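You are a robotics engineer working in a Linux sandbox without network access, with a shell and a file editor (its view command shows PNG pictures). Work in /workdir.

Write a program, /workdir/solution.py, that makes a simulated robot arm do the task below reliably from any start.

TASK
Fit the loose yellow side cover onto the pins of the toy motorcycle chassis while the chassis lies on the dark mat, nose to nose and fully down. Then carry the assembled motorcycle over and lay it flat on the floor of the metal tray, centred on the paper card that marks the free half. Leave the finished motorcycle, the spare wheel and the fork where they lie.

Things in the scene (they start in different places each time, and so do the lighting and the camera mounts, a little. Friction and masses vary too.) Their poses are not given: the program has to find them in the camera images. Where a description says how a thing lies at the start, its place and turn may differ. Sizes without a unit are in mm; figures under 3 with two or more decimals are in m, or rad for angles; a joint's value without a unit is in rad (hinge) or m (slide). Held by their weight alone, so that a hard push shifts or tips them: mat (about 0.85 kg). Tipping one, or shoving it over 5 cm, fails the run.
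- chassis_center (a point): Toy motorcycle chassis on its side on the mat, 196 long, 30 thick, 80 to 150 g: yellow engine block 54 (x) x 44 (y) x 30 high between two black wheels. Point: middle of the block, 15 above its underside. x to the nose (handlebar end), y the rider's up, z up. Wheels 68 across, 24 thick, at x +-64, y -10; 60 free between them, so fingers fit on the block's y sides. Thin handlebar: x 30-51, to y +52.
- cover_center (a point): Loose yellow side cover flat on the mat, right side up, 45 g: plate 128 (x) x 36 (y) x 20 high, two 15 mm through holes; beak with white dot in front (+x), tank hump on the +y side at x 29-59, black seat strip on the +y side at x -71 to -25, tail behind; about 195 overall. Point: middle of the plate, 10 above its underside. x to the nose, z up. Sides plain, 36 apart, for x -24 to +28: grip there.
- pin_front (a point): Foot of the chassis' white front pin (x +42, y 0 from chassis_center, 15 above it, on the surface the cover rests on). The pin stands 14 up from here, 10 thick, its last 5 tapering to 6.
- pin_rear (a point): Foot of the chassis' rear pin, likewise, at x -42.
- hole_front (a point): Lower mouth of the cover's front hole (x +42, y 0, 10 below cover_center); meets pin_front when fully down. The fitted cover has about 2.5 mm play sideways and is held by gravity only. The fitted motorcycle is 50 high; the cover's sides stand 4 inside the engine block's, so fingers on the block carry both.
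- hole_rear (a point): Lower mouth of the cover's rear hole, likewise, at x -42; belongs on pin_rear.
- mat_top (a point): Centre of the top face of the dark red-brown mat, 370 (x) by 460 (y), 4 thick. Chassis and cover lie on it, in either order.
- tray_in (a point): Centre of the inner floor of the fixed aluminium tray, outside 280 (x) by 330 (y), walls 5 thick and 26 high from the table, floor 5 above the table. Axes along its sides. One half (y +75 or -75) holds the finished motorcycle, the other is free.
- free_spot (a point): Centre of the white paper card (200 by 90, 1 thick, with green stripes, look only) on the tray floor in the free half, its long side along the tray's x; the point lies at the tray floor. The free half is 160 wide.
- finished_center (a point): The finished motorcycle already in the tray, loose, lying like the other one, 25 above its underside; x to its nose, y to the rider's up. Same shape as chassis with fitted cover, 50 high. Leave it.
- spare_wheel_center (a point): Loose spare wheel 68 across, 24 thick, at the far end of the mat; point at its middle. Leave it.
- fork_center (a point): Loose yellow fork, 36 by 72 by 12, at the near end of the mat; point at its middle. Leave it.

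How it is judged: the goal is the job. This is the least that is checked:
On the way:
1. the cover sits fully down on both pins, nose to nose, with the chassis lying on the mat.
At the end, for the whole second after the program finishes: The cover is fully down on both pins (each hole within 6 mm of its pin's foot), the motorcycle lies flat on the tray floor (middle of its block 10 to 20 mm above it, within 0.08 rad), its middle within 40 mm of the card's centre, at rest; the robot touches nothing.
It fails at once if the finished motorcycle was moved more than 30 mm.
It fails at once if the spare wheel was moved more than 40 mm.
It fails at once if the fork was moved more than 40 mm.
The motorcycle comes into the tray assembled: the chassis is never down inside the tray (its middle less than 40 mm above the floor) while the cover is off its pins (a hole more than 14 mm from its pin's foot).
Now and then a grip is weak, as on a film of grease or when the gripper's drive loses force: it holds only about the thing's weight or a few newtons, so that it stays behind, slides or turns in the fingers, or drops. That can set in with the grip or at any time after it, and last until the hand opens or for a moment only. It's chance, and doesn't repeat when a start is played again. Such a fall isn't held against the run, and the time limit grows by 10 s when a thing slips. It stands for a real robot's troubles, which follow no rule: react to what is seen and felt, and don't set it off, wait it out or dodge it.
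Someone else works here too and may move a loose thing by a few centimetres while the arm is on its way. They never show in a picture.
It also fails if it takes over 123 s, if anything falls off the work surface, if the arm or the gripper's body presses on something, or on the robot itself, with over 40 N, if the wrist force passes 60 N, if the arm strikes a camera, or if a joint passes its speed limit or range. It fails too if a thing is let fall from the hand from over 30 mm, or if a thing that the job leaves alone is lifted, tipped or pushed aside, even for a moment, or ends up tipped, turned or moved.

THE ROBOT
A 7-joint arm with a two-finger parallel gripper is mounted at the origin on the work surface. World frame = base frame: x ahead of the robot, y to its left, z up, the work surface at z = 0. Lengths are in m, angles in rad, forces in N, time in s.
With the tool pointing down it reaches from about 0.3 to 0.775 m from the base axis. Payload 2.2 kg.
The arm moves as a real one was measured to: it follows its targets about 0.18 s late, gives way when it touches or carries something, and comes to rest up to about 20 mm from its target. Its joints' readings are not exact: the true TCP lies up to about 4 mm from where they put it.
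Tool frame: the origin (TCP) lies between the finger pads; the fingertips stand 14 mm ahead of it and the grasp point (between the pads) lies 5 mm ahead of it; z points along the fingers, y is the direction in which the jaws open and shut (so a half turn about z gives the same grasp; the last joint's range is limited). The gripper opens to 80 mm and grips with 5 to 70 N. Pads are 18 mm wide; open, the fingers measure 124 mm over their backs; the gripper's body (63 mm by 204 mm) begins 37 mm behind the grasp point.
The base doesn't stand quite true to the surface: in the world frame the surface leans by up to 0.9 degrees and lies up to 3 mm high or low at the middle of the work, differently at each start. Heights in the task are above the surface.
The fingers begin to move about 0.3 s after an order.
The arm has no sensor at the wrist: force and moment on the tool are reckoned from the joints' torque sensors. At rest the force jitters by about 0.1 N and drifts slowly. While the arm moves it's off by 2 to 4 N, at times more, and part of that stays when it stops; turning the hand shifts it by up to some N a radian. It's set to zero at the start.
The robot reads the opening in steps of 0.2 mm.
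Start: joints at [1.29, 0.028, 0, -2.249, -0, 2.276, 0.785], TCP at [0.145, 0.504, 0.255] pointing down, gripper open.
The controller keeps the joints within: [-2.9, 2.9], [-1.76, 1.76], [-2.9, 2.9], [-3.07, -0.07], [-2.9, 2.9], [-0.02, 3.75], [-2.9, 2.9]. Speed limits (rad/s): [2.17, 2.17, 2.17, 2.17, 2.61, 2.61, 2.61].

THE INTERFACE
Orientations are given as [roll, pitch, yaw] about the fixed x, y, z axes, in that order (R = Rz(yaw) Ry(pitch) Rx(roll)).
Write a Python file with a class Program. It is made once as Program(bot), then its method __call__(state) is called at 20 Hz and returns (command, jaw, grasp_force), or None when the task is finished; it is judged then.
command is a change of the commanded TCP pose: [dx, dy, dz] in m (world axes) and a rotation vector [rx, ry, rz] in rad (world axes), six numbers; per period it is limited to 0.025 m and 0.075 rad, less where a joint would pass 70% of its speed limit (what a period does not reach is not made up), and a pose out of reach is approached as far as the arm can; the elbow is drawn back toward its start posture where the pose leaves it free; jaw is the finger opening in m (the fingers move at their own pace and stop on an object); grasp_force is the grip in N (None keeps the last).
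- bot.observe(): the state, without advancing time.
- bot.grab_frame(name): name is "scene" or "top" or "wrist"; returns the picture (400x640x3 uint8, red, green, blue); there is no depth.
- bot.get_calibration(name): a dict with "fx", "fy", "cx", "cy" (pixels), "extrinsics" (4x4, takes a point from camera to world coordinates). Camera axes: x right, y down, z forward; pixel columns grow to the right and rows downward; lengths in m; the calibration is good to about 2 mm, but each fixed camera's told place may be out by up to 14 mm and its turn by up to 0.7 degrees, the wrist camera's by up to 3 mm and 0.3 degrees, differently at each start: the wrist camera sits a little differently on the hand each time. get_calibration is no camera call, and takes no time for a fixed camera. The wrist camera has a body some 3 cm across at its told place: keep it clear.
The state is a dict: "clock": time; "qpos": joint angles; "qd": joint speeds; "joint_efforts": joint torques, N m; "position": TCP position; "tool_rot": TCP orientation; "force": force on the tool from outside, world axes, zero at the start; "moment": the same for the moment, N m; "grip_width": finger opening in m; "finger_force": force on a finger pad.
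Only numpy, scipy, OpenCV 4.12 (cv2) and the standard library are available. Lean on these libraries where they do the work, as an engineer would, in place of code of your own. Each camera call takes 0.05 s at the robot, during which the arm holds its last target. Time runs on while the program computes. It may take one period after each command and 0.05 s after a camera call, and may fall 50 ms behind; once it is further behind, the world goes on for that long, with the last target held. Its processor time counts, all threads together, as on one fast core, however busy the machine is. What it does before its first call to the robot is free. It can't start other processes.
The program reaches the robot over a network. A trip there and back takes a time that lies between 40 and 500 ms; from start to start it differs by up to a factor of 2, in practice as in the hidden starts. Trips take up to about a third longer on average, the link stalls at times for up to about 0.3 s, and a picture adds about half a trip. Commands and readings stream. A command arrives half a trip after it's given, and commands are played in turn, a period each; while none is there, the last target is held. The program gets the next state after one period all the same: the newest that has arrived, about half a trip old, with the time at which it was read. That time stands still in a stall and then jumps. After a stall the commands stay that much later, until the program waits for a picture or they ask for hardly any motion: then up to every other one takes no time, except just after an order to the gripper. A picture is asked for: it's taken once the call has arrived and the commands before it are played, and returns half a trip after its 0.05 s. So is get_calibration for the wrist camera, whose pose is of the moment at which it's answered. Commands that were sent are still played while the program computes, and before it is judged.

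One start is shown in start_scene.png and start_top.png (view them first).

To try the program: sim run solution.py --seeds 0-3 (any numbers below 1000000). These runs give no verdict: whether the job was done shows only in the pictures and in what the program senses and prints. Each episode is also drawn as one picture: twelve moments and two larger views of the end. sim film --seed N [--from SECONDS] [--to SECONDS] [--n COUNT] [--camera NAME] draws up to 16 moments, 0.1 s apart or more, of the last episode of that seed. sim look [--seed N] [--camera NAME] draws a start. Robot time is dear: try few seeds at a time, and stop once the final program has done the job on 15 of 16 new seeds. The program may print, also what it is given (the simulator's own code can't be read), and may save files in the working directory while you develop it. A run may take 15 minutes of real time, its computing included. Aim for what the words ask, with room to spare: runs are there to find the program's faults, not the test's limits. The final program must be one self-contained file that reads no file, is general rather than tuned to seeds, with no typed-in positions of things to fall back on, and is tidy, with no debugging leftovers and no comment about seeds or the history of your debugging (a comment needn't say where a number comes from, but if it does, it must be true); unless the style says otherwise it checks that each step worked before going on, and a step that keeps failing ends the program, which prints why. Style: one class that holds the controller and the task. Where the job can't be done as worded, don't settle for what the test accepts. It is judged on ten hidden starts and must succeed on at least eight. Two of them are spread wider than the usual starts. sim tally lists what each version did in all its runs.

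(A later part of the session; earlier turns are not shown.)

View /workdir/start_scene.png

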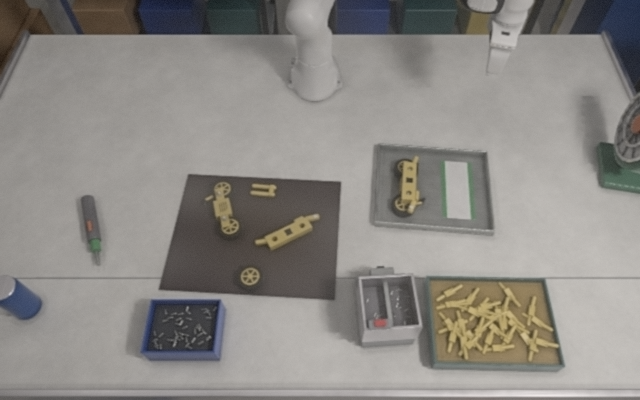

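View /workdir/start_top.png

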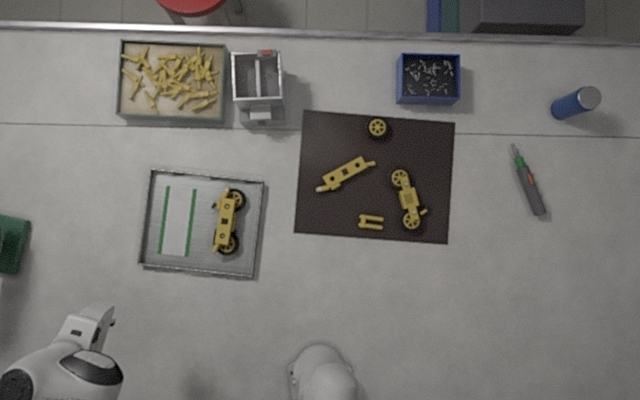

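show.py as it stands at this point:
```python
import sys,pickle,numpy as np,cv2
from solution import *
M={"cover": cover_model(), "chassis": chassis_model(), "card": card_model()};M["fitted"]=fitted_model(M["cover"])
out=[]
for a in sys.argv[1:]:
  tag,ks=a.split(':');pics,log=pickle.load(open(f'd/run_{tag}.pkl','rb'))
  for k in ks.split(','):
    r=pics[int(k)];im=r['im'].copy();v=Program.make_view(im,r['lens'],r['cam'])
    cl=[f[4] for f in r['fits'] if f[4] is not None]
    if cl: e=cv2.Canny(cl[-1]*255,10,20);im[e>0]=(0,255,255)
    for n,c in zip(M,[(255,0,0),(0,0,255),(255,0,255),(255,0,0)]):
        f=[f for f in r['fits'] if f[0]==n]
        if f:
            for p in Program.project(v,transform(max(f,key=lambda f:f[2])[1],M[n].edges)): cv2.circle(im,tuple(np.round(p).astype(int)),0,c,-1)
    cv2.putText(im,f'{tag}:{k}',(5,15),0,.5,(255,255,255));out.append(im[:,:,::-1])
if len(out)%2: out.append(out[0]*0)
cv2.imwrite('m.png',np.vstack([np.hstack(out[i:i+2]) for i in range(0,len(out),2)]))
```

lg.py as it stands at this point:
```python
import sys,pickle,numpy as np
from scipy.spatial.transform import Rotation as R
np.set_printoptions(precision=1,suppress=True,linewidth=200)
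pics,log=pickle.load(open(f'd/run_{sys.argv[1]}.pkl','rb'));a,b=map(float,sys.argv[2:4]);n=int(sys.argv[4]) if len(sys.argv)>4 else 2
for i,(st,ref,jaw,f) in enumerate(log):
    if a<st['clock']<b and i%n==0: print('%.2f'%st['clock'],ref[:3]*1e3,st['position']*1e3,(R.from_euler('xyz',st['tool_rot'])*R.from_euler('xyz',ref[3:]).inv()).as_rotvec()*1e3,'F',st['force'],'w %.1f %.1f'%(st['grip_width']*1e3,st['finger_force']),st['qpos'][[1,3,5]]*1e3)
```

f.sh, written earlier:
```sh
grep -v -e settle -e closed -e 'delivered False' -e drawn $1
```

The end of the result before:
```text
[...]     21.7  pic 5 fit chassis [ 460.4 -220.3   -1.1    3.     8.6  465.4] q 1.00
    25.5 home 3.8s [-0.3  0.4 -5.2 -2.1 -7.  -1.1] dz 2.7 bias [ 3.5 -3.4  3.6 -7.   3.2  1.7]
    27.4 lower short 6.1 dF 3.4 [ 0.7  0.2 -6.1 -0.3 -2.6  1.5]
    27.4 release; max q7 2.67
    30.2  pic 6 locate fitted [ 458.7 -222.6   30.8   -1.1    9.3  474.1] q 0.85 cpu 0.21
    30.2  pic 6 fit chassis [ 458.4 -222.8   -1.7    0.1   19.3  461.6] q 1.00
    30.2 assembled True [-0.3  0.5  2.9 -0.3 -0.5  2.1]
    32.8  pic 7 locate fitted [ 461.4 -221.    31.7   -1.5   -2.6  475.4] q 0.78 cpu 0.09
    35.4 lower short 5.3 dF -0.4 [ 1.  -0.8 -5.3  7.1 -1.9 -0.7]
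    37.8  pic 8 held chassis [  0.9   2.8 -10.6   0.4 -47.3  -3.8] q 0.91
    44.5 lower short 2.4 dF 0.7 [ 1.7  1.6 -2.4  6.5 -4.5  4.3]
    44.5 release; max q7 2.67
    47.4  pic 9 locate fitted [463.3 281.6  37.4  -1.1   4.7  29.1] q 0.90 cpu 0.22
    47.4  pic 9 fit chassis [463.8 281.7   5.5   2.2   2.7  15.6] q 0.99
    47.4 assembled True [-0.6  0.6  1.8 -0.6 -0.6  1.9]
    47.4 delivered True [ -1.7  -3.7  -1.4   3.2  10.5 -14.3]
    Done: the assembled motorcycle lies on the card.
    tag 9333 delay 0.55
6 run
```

```bash
cd /workdir; python3 show.py 5643:3,4; python3 lg.py 5643 14.5 18 4
cat > inj.py <<'E'

Dev=Program
class Program(Dev):
    hold_t=None; done=False; n=0
    def __call__(s,st):
        r=super().__call__(st)
        if r is None: return r
        if not s.done and s.held_width is not None:
            if s.hold_t is None: s.hold_t=st['clock']
            p=s.reference;go=False
            if MODE=='lift': go=s.held_width==COVER_WIDTH and p[2]>s.cover[2,3]+.04
            if MODE=='over': go=s.held_width==COVER_WIDTH and np.linalg.norm(p[:2]-s.chassis[:2,3])<.035
            if MODE=='side': go=s.held_width==COVER_WIDTH and np.linalg.norm(p[:2]-s.chassis[:2,3])<.07
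            if MODE=='bike': go=s.held_width==BLOCK_WIDTH and np.linalg.norm(p[:2]-s.chassis[:2,3])>.12
            if MODE=='wall': go=s.held_width==BLOCK_WIDTH and np.linalg.norm(p[:2]-s.card[:2,3])<.16
            if go: s.done=True;s.n=5;s.w=s.held_width;s.say('INJECT',MODE)
        if s.n: s.n-=1; return r[0],s.w+.012,r[2]
        return r
    def home_in(s,g):
        if MODE=='miss' and not s.done:
            s.done=True;d=pose((.006,.006,0));s.chassis=d@s.chassis;g=d@g;s.say('INJECT miss')
        yield from super().home_in(g)
E
cat > goi.sh <<'E'
cd /workdir; (cat solution.py devtail.py; echo "MODE='$1'"; cat inj.py) > devi_$1.py; sim run devi_$1.py --seeds $2 > oi_$1.txt; sh f.sh oi_$1.txt | grep -v -e 'lower short' -e release -e ' home'
E
sh goi.sh over 10; sh goi.sh wall 13; sh goi.sh miss 8
```

View /workdir/m.png

```text
14.57 [ 420.7 -230.3   27.8] [ 419.6 -231.    40.7] [1.6 7.8 2.5] F [-7.7 -3.7  2.1] w 57.0 0.0 [  410.4 -2431.5  2827.1]
14.78 [ 420.7 -230.3   27.8] [ 418.6 -229.5   32.5] [1.9 6.3 4. ] F [-6.6 -4.3  2.5] w 57.0 0.0 [  431.2 -2431.3  2849. ]
15.01 [ 420.7 -230.3   27.8] [ 418.9 -229.3   30.3] [1.9 4.3 4.3] F [-6.6 -4.1  2.8] w 57.0 0.0 [  437.8 -2430.   2856.1]
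15.21 [ 420.7 -230.3   27.8] [ 419.7 -229.6   29.8] [1.5 2.4 4.4] F [-6.4 -4.3  2.7] w 57.0 0.0 [  440.3 -2428.2  2858.7]
15.39 [ 420.7 -230.3   27.8] [ 420.2 -229.7   29.3] [1.3 1.5 4.6] F [-6.1 -3.5  2.5] w 57.0 0.0 [  442.6 -2426.6  2860.3]
15.61 [ 420.7 -230.3   27.8] [ 420.7 -230.    28.9] [1.1 0.8 4.3] F [-6.3 -3.6  2. ] w 57.0 0.0 [  444.6 -2424.8  2861.3]
15.81 [ 420.7 -230.3   27.8] [ 420.4 -229.7   28.4] [1.8 1.7 4.4] F [-6.2 -2.5  1.6] w 56.5 0.0 [  445.6 -2424.9  2861.3]
16.00 [ 420.7 -230.3   27.8] [ 420.4 -229.8   28.4] [1.8 1.7 4.4] F [-6.1 -2.4  1.1] w 40.4 0.3 [  445.6 -2424.9  2861.3]
16.20 [ 420.7 -230.3   28.8] [ 420.4 -229.8   28.4] [1.8 1.7 4.4] F [-6.3 -2.6  0.8] w 38.8 36.0 [  445.6 -2424.9  2861.3]
16.42 [ 420.7 -230.3   47.8] [ 420.4 -229.8   28.4] [1.8 1.7 4.3] F [-6.4 -2.6  1.4] w 35.9 13.0 [  445.6 -2424.9  2861.3]
16.62 [ 420.7 -230.3   76.4] [ 420.4 -229.8   28.4] [1.8 1.7 4.3] F [-6.4 -2.6  1.5] w 35.9 12.7 [  445.6 -2424.9  2861.3]
16.81 [ 420.7 -230.3   95.4] [ 420.6 -229.9   28.8] [1.4 0.9 4.3] F [-6.9 -2.7  0. ] w 35.9 12.7 [  444.8 -2424.9  2861.3]
17.01 [ 420.8 -229.1   96.4] [ 424.1 -231.4   41.5] [ 0.4 -3.3 18.2] F [-6.8 -3.3 -2.6] w 35.9 12.7 [  413.4 -2424.9  2834.1]
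17.22 [ 421.3 -223.9   96.4] [ 429.4 -233.4   72.3] [ 2.4 -5.8 77.1] F [-6.9 -2.7 -1.9] w 35.9 12.7 [  336.2 -2425.1  2758.5]
17.41 [ 422.2 -215.2   96.4] [ 430.2 -233.7   92.4] [  1.1 -10.8 176.4] F [-6.7 -2.  -0.9] w 35.9 12.7 [  282.9 -2432.8  2717.6]
17.61 [ 423.3 -203.5   96.4] [ 427.5 -232.3   93.5] [  2.   -8.5 310.2] F [-6.8 -2.4 -1.7] w 35.9 12.7 [  274.4 -2441.7  2715.6]
17.79 [ 424.7 -189.2   96.4] [ 425.6 -231.1   92.1] [  4.3  -4.7 441.6] F [-6.7 -3.  -0.8] w 35.9 12.7 [  274.4 -2446.2  2715.6]
seed 10: ran (40.87 s, 5.18 s of it while the program computed)
  peaks (forces smoothed over 0.04 s; joint_speed as a share of its limit): {'wrist_N': 2.64, 'joint_speed': 0.48}
  printed:
    3.6  pic 1 locate card [442.5 187.7   5.5 -12.2  -0.5 -24.6] q 1.00 cpu 0.13
    5.5  pic 2 locate cover [ 539.8  -73.4    4.1    2.1   -4.9 -810.5] q 0.92 cpu 0.11
    8.7  pic 3 locate cover [ 539.5  -71.1    3.6   -3.1    5.5 -806.2] q 0.92 cpu 0.10
    16.5  pic 4 held fitted [ 1.7  2.  -1.3  1.  11.7  0.3] q 0.89
    16.5  pic 4 locate chassis [ 456.5 -289.8   -0.3   12.2   10.1 1781.1] q 0.90 cpu 0.11
    17.0 INJECT over
    Setback at 18 s: the part slipped out of the grip.
    20.9  pic 5 locate fitted None q 0.36 cpu 0.44
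    22.9  pic 6 locate fitted None q 0.51 cpu 0.32
    Setback at 23 s: the fitted is not to be seen.
    25.4  pic 7 locate fitted None q 0.40 cpu 0.46
    27.5  pic 8 locate fitted None q 0.52 cpu 0.31
    Setback at 27 s: the fitted is not to be seen.
    29.3  pic 9 locate fitted None q 0.41 cpu 0.43
    31.3  pic 10 locate fitted None q 0.54 cpu 0.32
    Setback at 31 s: the fitted is not to be seen.
    33.2  pic 11 locate fitted None q 0.43 cpu 0.43
    35.2  pic 12 locate fitted None q 0.53 cpu 0.32
    Setback at 35 s: the fitted is not to be seen.
    37.1  pic 13 locate fitted None q 0.43 cpu 0.44
    39.1  pic 14 locate fitted None q 0.54 cpu 0.33
    Setback at 39 s: the fitted is not to be seen.
    Giving up: the work keeps failing.
    tag 3565 delay 0.49
1 run
seed 13: ran (60.23 s, 1.93 s of it while the program computed)
  peaks (forces smoothed over 0.04 s; joint_speed as a share of its limit): {'wrist_N': 25.68, 'joint_speed': 0.48}
  printed:
    3.4  pic 1 locate card [  461.3   273.1     5.1     5.     -6.5 -3117.4] q 1.00 cpu 0.14
    5.9  pic 2 locate cover [ 494.7  -87.7    6.6    3.2   -9.7 -541.6] q 0.93 cpu 0.12
    9.1  pic 3 locate cover [ 494.2  -84.4    5.2   -6.    10.7 -539.8] q 0.86 cpu 0.10
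    16.2  pic 4 held fitted [ 0.4 -1.3 -1.8 -2.5 12.2 -4.7] q 0.90
    16.2  pic 4 locate chassis [ 477.3 -253.     2.4   14.1   17.3 1546.6] q 0.97 cpu 0.14
    17.8  pic 5 held fitted [ 0.4 -1.3 -1.8 -0.1 10.9 -5.1] q 0.84
    17.8  pic 5 fit chassis [ 477.  -252.3    2.4   14.2   17.3 1549. ] q 1.00
    25.7  pic 6 locate fitted [ 476.1 -255.    34.4   -1.2    2.3 1536.8] q 0.85 cpu 0.22
    25.7  pic 6 fit chassis [ 476.1 -253.4    2.     0.    16.6 1544.9] q 1.00
    25.7 assembled True [-2.2 -0.3  2.9 -2.1  0.3  1.7]
    28.1  pic 7 locate fitted [ 477.3 -253.6   35.    -0.2   -2.3 1540.5] q 0.75 cpu 0.10
    32.9  pic 8 held chassis [ 2.5 -1.2 -4.5  1.2  7.  12.7] q 0.98
    34.6 INJECT wall
    Setback at 35 s: the part slipped out of the grip.
    43.1  pic 9 locate fitted [ 490.8  247.7   36.3   -3.2   -6.5 2903.7] q 0.87 cpu 0.20
    43.1  pic 9 fit chassis [ 489.6  249.     2.7   -2.1   -4.7 2875.2] q 1.00
    43.1 assembled True [-1.3  2.1  3.7 -1.3 -0.3  3.5]
    46.3  pic 10 locate fitted [ 487.1  250.8   39.6   -6.3   -6.3 2901.7] q 0.78 cpu 0.10
    51.0  pic 11 held chassis [  1.2  -1.3  -8.1   0.7 -27.8 -18.6] q 0.93
    58.6  pic 12 locate fitted [  460.6   268.2    38.     -0.      6.3 -3114.2] q 0.94 cpu 0.20
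    58.6  pic 12 fit chassis [  459.2   267.3     5.4    -0.3    12.1 -3139.5] q 1.00
    58.6 assembled True [-1.7  0.2  2.8 -1.7 -1.9  2.3]
    58.6 delivered True [  2.2   5.7   0.3  -5.5  18.5 -22.2]
    Done: the assembled motorcycle lies on the card.
    tag 1653 delay 0.49
1 run
seed 8: ran (53.36 s, 1.83 s of it while the program computed)
  peaks (forces smoothed over 0.04 s; joint_speed as a share of its limit): {'wrist_N': 13.49, 'joint_speed': 0.26}
  printed:
    3.8  pic 1 locate card [ 395.8  259.4    4.5    8.6    5.8 2992.9] q 1.00 cpu 0.14
    7.7  pic 2 locate cover [  443.6  -296.5     5.1     2.8   -16.1 -2455.5] q 0.90 cpu 0.12
    11.0  pic 3 locate cover [  444.6  -294.6     4.9     3.7   -25.6 -2454. ] q 0.94 cpu 0.10
    16.7  pic 4 held fitted [-0.2  1.  -1.2  0.9 27.7 -8.4] q 0.89
    16.7  pic 4 locate chassis [  544.9   -80.9     2.5     9.5    -1.5 -1863.6] q 0.91 cpu 0.14
    18.5  pic 5 held fitted [ 0.1  1.  -1.1 -0.5 23.7  4.5] q 0.86
    18.5  pic 5 fit chassis [  544.8   -80.9     2.5     9.5    -1.5 -1859. ] q 1.00
    18.5 INJECT miss
    The cover rests on the pins' tips; looking again.
    25.4  pic 6 held fitted [  1.    0.9  -0.6   1.6 -11.   -8.6] q 0.87
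    25.4  pic 6 locate chassis [  546.6   -80.3     3.1    11.8     0.3 -1865.5] q 0.92 cpu 0.14
    27.2  pic 7 held fitted [-0.4  1.1 -1.5  0.4 29.1 -1.7] q 0.86
    27.2  pic 7 fit chassis [  546.1   -81.3     3.     11.8     0.3 -1861.1] q 1.00
    35.9  pic 8 locate fitted [  545.3   -82.9    33.7     0.3    -7.1 -1860.1] q 0.89 cpu 0.22
    35.9  pic 8 fit chassis [  545.3   -83.1     2.7     3.2    -7.  -1855.9] q 1.00
    35.9 assembled True [-0.  -0.1  1.  -0.   0.3  1. ]
    38.6  pic 9 locate fitted [  544.9   -81.8    35.1    -2.3   -12.2 -1856.6] q 0.81 cpu 0.11
    43.4  pic 10 held chassis [ -0.9   1.4  -8.1   0.7 -45.    0.1] q 0.89
    51.6  pic 11 locate fitted [ 395.3  252.5   35.8   -1.3    3.1 -160.5] q 0.95 cpu 0.23
    51.6  pic 11 fit chassis [ 394.7  252.9    3.6   -2.5    6.4 -160.7] q 1.00
    51.6 assembled True [ 0.5 -0.4  2.3  0.5 -0.4  2. ]
    51.6 delivered True [   0.1    6.6   -1.     6.1   12.2 3129.6]
    Done: the assembled motorcycle lies on the card.
    tag 2219 delay 0.54
1 run
```

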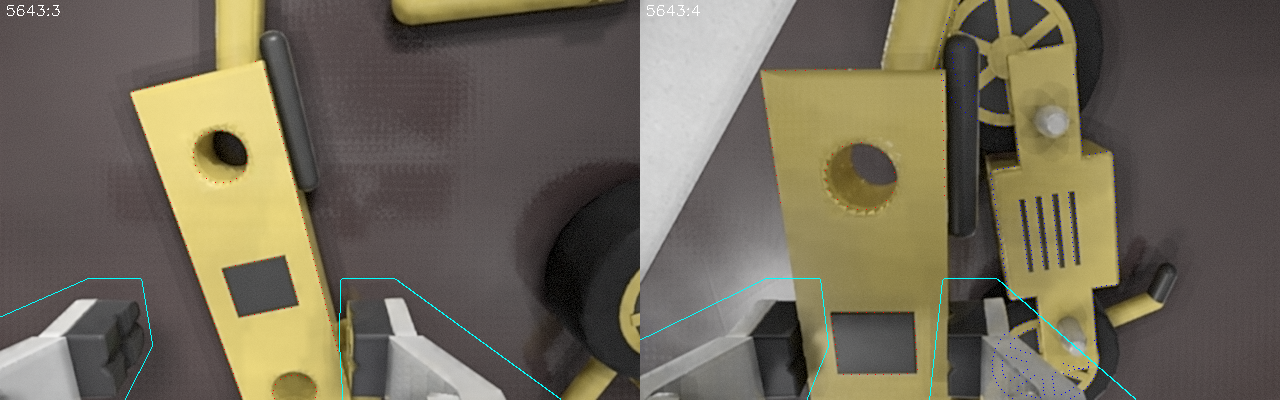

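```bash
cd /workdir; python3 show.py 3565:5,6 1653:9,10; cp d/run_3565.pkl d/run_over10.pkl; python3 lg.py 1653 34.5 41 3;  python3 - <<'E'
import pickle,glob,numpy as np
for f in glob.glob('/workdir/d/run_*.pkl'):
    p,l=pickle.load(open(f,'rb'));t=[(round(s['clock'],1),round(s['finger_force'],1)) for s,r,j,F in l if j==0 and 1<s['finger_force']<30]
    if len(t)>5: print(f,t[0],t[len(t)//2],t[-1],len(t))
E
```

View /workdir/m.png

```text
34.62 [465.7 132.2  71.1] [475.8   5.7  64. ] [  -3.2   17.  -429. ] F [ 3.4 -3.7 -0.8] w 43.8 39.9 [  345.5 -2448.5  2760.9]
34.78 [464.6 170.5  71.1] [472.8  53.3  65. ] [  -2.9   13.9 -402.7] F [ 3.3 -2.6 -2.9] w 43.8 39.9 [  344.9 -2449.9  2760.9]
34.93 [463.5 204.4  71.1] [466.7  96.3  66. ] [  -2.1   10.  -373.4] F [ 4.6 -2.8 -0.6] w 43.8 39.9 [  344.9 -2449.6  2760.9]
35.08 [462.7 232.8  71.1] [461.1 136.1  69. ] [   0.5    1.2 -333.4] F [ 4.1 -3.6 -2. ] w 43.8 39.9 [  345.1 -2441.7  2759. ]
35.23 [462.2 248.1  71.1] [458.7 170.   73.4] [  -0.3   -5.3 -269.4] F [ 3.7 -6.5 -0. ] w 52.9 0.9 [  349.1 -2418.2  2741.9]
35.38 [462.2 248.1  71.1] [458.1 198.8  77.7] [  -4.7   -8.1 -169.1] F [ 4.1 -7.   3.1] w 54.7 4.8 [  357.9 -2385.   2715.5]
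35.53 [462.2 248.1  71.1] [457.1 228.3  77.4] [ -2.7  -7.7 -79.4] F [ 4.5 -1.8  1.4] w 42.7 35.7 [  382.1 -2345.1  2697.9]
35.66 [462.2 248.1  71.1] [455.9 244.3  75.1] [ -0.6  -4.5 -38.7] F [ 5.4 -2.5  1. ] w 42.7 35.7 [  401.  -2321.   2690.2]
35.83 [462.2 248.1  69.3] [456.7 247.3  72.7] [ -1.6  -3.  -21.7] F [ 5.  -1.8  1.2] w 42.7 35.7 [  411.2 -2311.4  2689.3]
35.98 [462.2 248.1  64.4] [458.4 244.6  72.2] [ -5.8  -4.8 -16.6] F [ 4.9 -2.2  1.3] w 42.7 35.6 [  411.6 -2309.9  2689.3]
36.12 [462.2 248.1  57.3] [460.2 243.9  72.4] [-9.8 -8.7 -8.2] F [ 5.  -2.3  0.5] w 42.7 35.7 [  411.6 -2306.8  2689.3]
36.27 [462.2 248.1  49. ] [459.3 244.4  70.8] [-10.4  -4.  -15. ] F [ 4.7 -1.9  2.5] w 42.7 35.9 [  413.7 -2305.7  2688.5]
36.42 [462.2 248.1  40.2] [460.4 244.4  70.2] [-12.4  -4.5 -11.8] F [ 6.3 -3.   5.3] w 42.7 35.9 [  415.8 -2301.9  2688.5]
36.57 [462.2 248.1  31.8] [461.1 244.2  68.8] [-16.5  -6.7  -4.5] F [ 7.3 -2.6  5.5] w 42.4 35.9 [  418.7 -2299.5  2690.9]
36.73 [462.2 248.1  24.7] [461.5 245.6  66.4] [-15.5 -10.6  -1.3] F [ 3.2 -2.3  7. ] w 41.5 36.5 [  424.6 -2297.8  2700.9]
36.88 [462.2 248.1  19.9] [458.5 245.1  54.8] [-16.5  -0.7  -5.8] F [-1.2 -3.1 21.4] w 39.3 36.7 [  449.6 -2296.   2716.5]
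37.03 [462.2 248.1  22.3] [461.8 244.9  54.2] [-14.6  -9.6  -7.6] F [ 0.3 -4.3 21.6] w 39.0 35.9 [  453.9 -2291.8  2726.9]
37.18 [462.2 248.1  35.6] [463.4 245.1  54.1] [-16.  -15.9  -4.2] F [-0.  -6.1 24.3] w 39.0 35.8 [  455.2 -2289.8  2732.3]
37.32 [462.2 248.1  48.8] [464.4 245.3  54.2] [-16.2 -19.5  -4.2] F [-1.3 -2.7 16.9] w 39.0 36.3 [  455.5 -2288.6  2735.4]
37.48 [462.2 248.1  52.2] [464.6 245.5  54.2] [-16.  -20.1  -8. ] F [-0.1 -3.9 17.9] w 39.0 35.8 [  455.5 -2288.3  2736.4]
37.62 [462.2 248.1  52.2] [464.7 245.5  54.5] [-13.1 -18.6 -10.5] F [ 1.5 -3.3  9.7] w 39.0 35.9 [  455.  -2288.3  2736.4]
37.77 [462.2 248.1  52.2] [464.7 245.5  54.5] [ -8.8 -15.1 -12.8] F [ 3.2 -2.3  1.9] w 40.0 4.5 [  454.9 -2288.3  2736.2]
37.92 [462.2 248.1  52.2] [464.7 245.5  54.4] [ -7.6 -13.8 -13.3] F [ 2.7 -2.5  3.6] w 40.0 4.5 [  454.8 -2288.2  2736.2]
38.08 [462.2 248.1  51.5] [464.7 245.5  54.4] [ -7.8 -13.6 -13.4] F [ 2.8 -2.5  3.6] w 40.0 4.5 [  454.4 -2288.2  2736.2]
38.23 [462.2 248.1  49.6] [464.7 245.4  54.4] [ -8.1 -13.4 -13.3] F [ 2.8 -2.5  3.6] w 40.0 4.5 [  454.1 -2288.2  2736.2]
38.38 [462.2 248.1  46.6] [464.6 245.5  54.4] [ -8.2 -12.7 -14.5] F [ 4.3 -3.3  3.2] w 40.0 4.5 [  453.8 -2288.2  2735.8]
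38.52 [462.2 248.1  42.9] [465.3 245.1  54.6] [ -8.2 -12.7  -9.4] F [ 3.2 -1.9 -0.7] w 39.7 4.5 [  453.6 -2287.1  2735.2]
38.67 [462.2 248.1  38.8] [465.2 245.   54.4] [ -7.1 -10.8 -14.3] F [ 3.  -1.7  2.6] w 39.7 4.6 [  454.  -2286.8  2734.6]
38.82 [462.2 248.1  34.4] [465.4 244.8  54. ] [ -7.6 -10.3 -11.8] F [ 6.5 -4.3  7.3] w 39.5 4.6 [  454.7 -2286.2  2734.6]
38.98 [462.2 248.1  30.1] [465.8 244.5  53.8] [ -9.2 -11.   -7.5] F [ 6.6 -4.4  9. ] w 39.5 4.8 [  455.3 -2285.3  2734.6]
39.12 [462.2 248.1  26.1] [466.  244.4  53.6] [ -9.3 -11.   -8.1] F [ 4.1 -2.5  5. ] w 39.3 4.8 [  456.  -2284.6  2735. ]
39.28 [462.2 248.1  22.6] [465.5 244.5  52.1] [ -9.1  -9.6 -11.2] F [ 2.4 -3.6  9.4] w 39.0 5.0 [  459.2 -2284.4  2737.1]
39.37 [462.2 248.1  19.9] [465.7 244.4  51.6] [-10.  -10.8  -7.9] F [ 6.9 -4.5 11.5] w 39.0 5.1 [  460.3 -2284.4  2739.1]
39.56 [462.2 248.1  19.7] [465.6 244.7  49.4] [ -8.5 -12.4  -7.3] F [ 2.3 -6.4 17.8] w 38.8 10.2 [  465.9 -2284.1  2746.8]
39.73 [462.2 248.1  30.7] [465.5 244.8  49.3] [ -6.7 -11.1 -12.9] F [ 1.6 -7.5 19.5] w 38.6 10.5 [  466.  -2284.1  2746.8]
39.87 [462.2 248.1  43.7] [466.2 244.8  49.4] [ -6.3 -13.9  -8.6] F [ 0.5 -3.9 12.4] w 38.8 8.9 [  466.3 -2283.9  2749.6]
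40.02 [462.2 248.1  47.4] [466.4 244.9  49.3] [ -5.9 -14.7  -9.6] F [-0.3 -4.2 15.7] w 38.8 9.8 [  466.6 -2283.8  2750.9]
40.16 [462.2 248.1  47.4] [466.5 245.   49.3] [ -6.5 -16.1  -7.4] F [ 0.8 -6.4 18. ] w 38.8 11.0 [  466.9 -2283.8  2752.1]
40.33 [462.2 248.1  47.4] [466.7 245.1  49.5] [ -6.4 -16.5  -7.4] F [ 2.4 -5.   8.9] w 38.8 8.6 [  466.4 -2283.8  2752.1]
40.48 [462.2 248.1  47.4] [466.7 245.2  49.6] [ -6.3 -16.6  -7.8] F [ 4.6 -4.1  4.4] w 37.7 39.4 [  466.3 -2283.8  2752.1]
40.62 [462.2 248.1  47.4] [466.6 245.2  49.6] [ -6.6 -16.7  -8.8] F [ 4.6 -4.3  4.7] w 37.7 39.5 [  466.2 -2283.8  2752.1]
40.77 [462.2 248.1  47.4] [466.8 244.7  49.7] [ -7.8 -16.8 -10.1] F [ 4.  -5.1  5. ] w 42.4 2.5 [  465.9 -2283.8  2751.4]
40.92 [462.2 248.1  51.2] [467.3 243.6  49.7] [ -8.8 -17.  -12.6] F [ 4.2 -4.4  5. ] w 55.8 2.6 [  465.6 -2283.8  2750.9]
/workdir/d/run_s2.pkl (33.1, 20.5) (38.8, 16.6) (51.5, 3.7) 173
/workdir/d/run_5643.pkl (16.3, 23.1) (23.4, 12.7) (38.2, 1.2) 224
/workdir/d/run_1653.pkl (35.4, 4.8) (38.8, 4.5) (40.0, 11.2) 49
/workdir/d/run_8418.pkl (32.8, 29.1) (37.2, 28.8) (41.1, 28.8) 158
/workdir/d/run_436.pkl (35.9, 5.0) (64.9, 5.0) (105.6, 5.0) 209
/workdir/d/run_4903.pkl (37.7, 5.0) (38.9, 5.0) (40.0, 5.0) 46
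/workdir/d/run_3526.pkl (37.8, 12.4) (38.0, 9.1) (38.3, 9.1) 11
```

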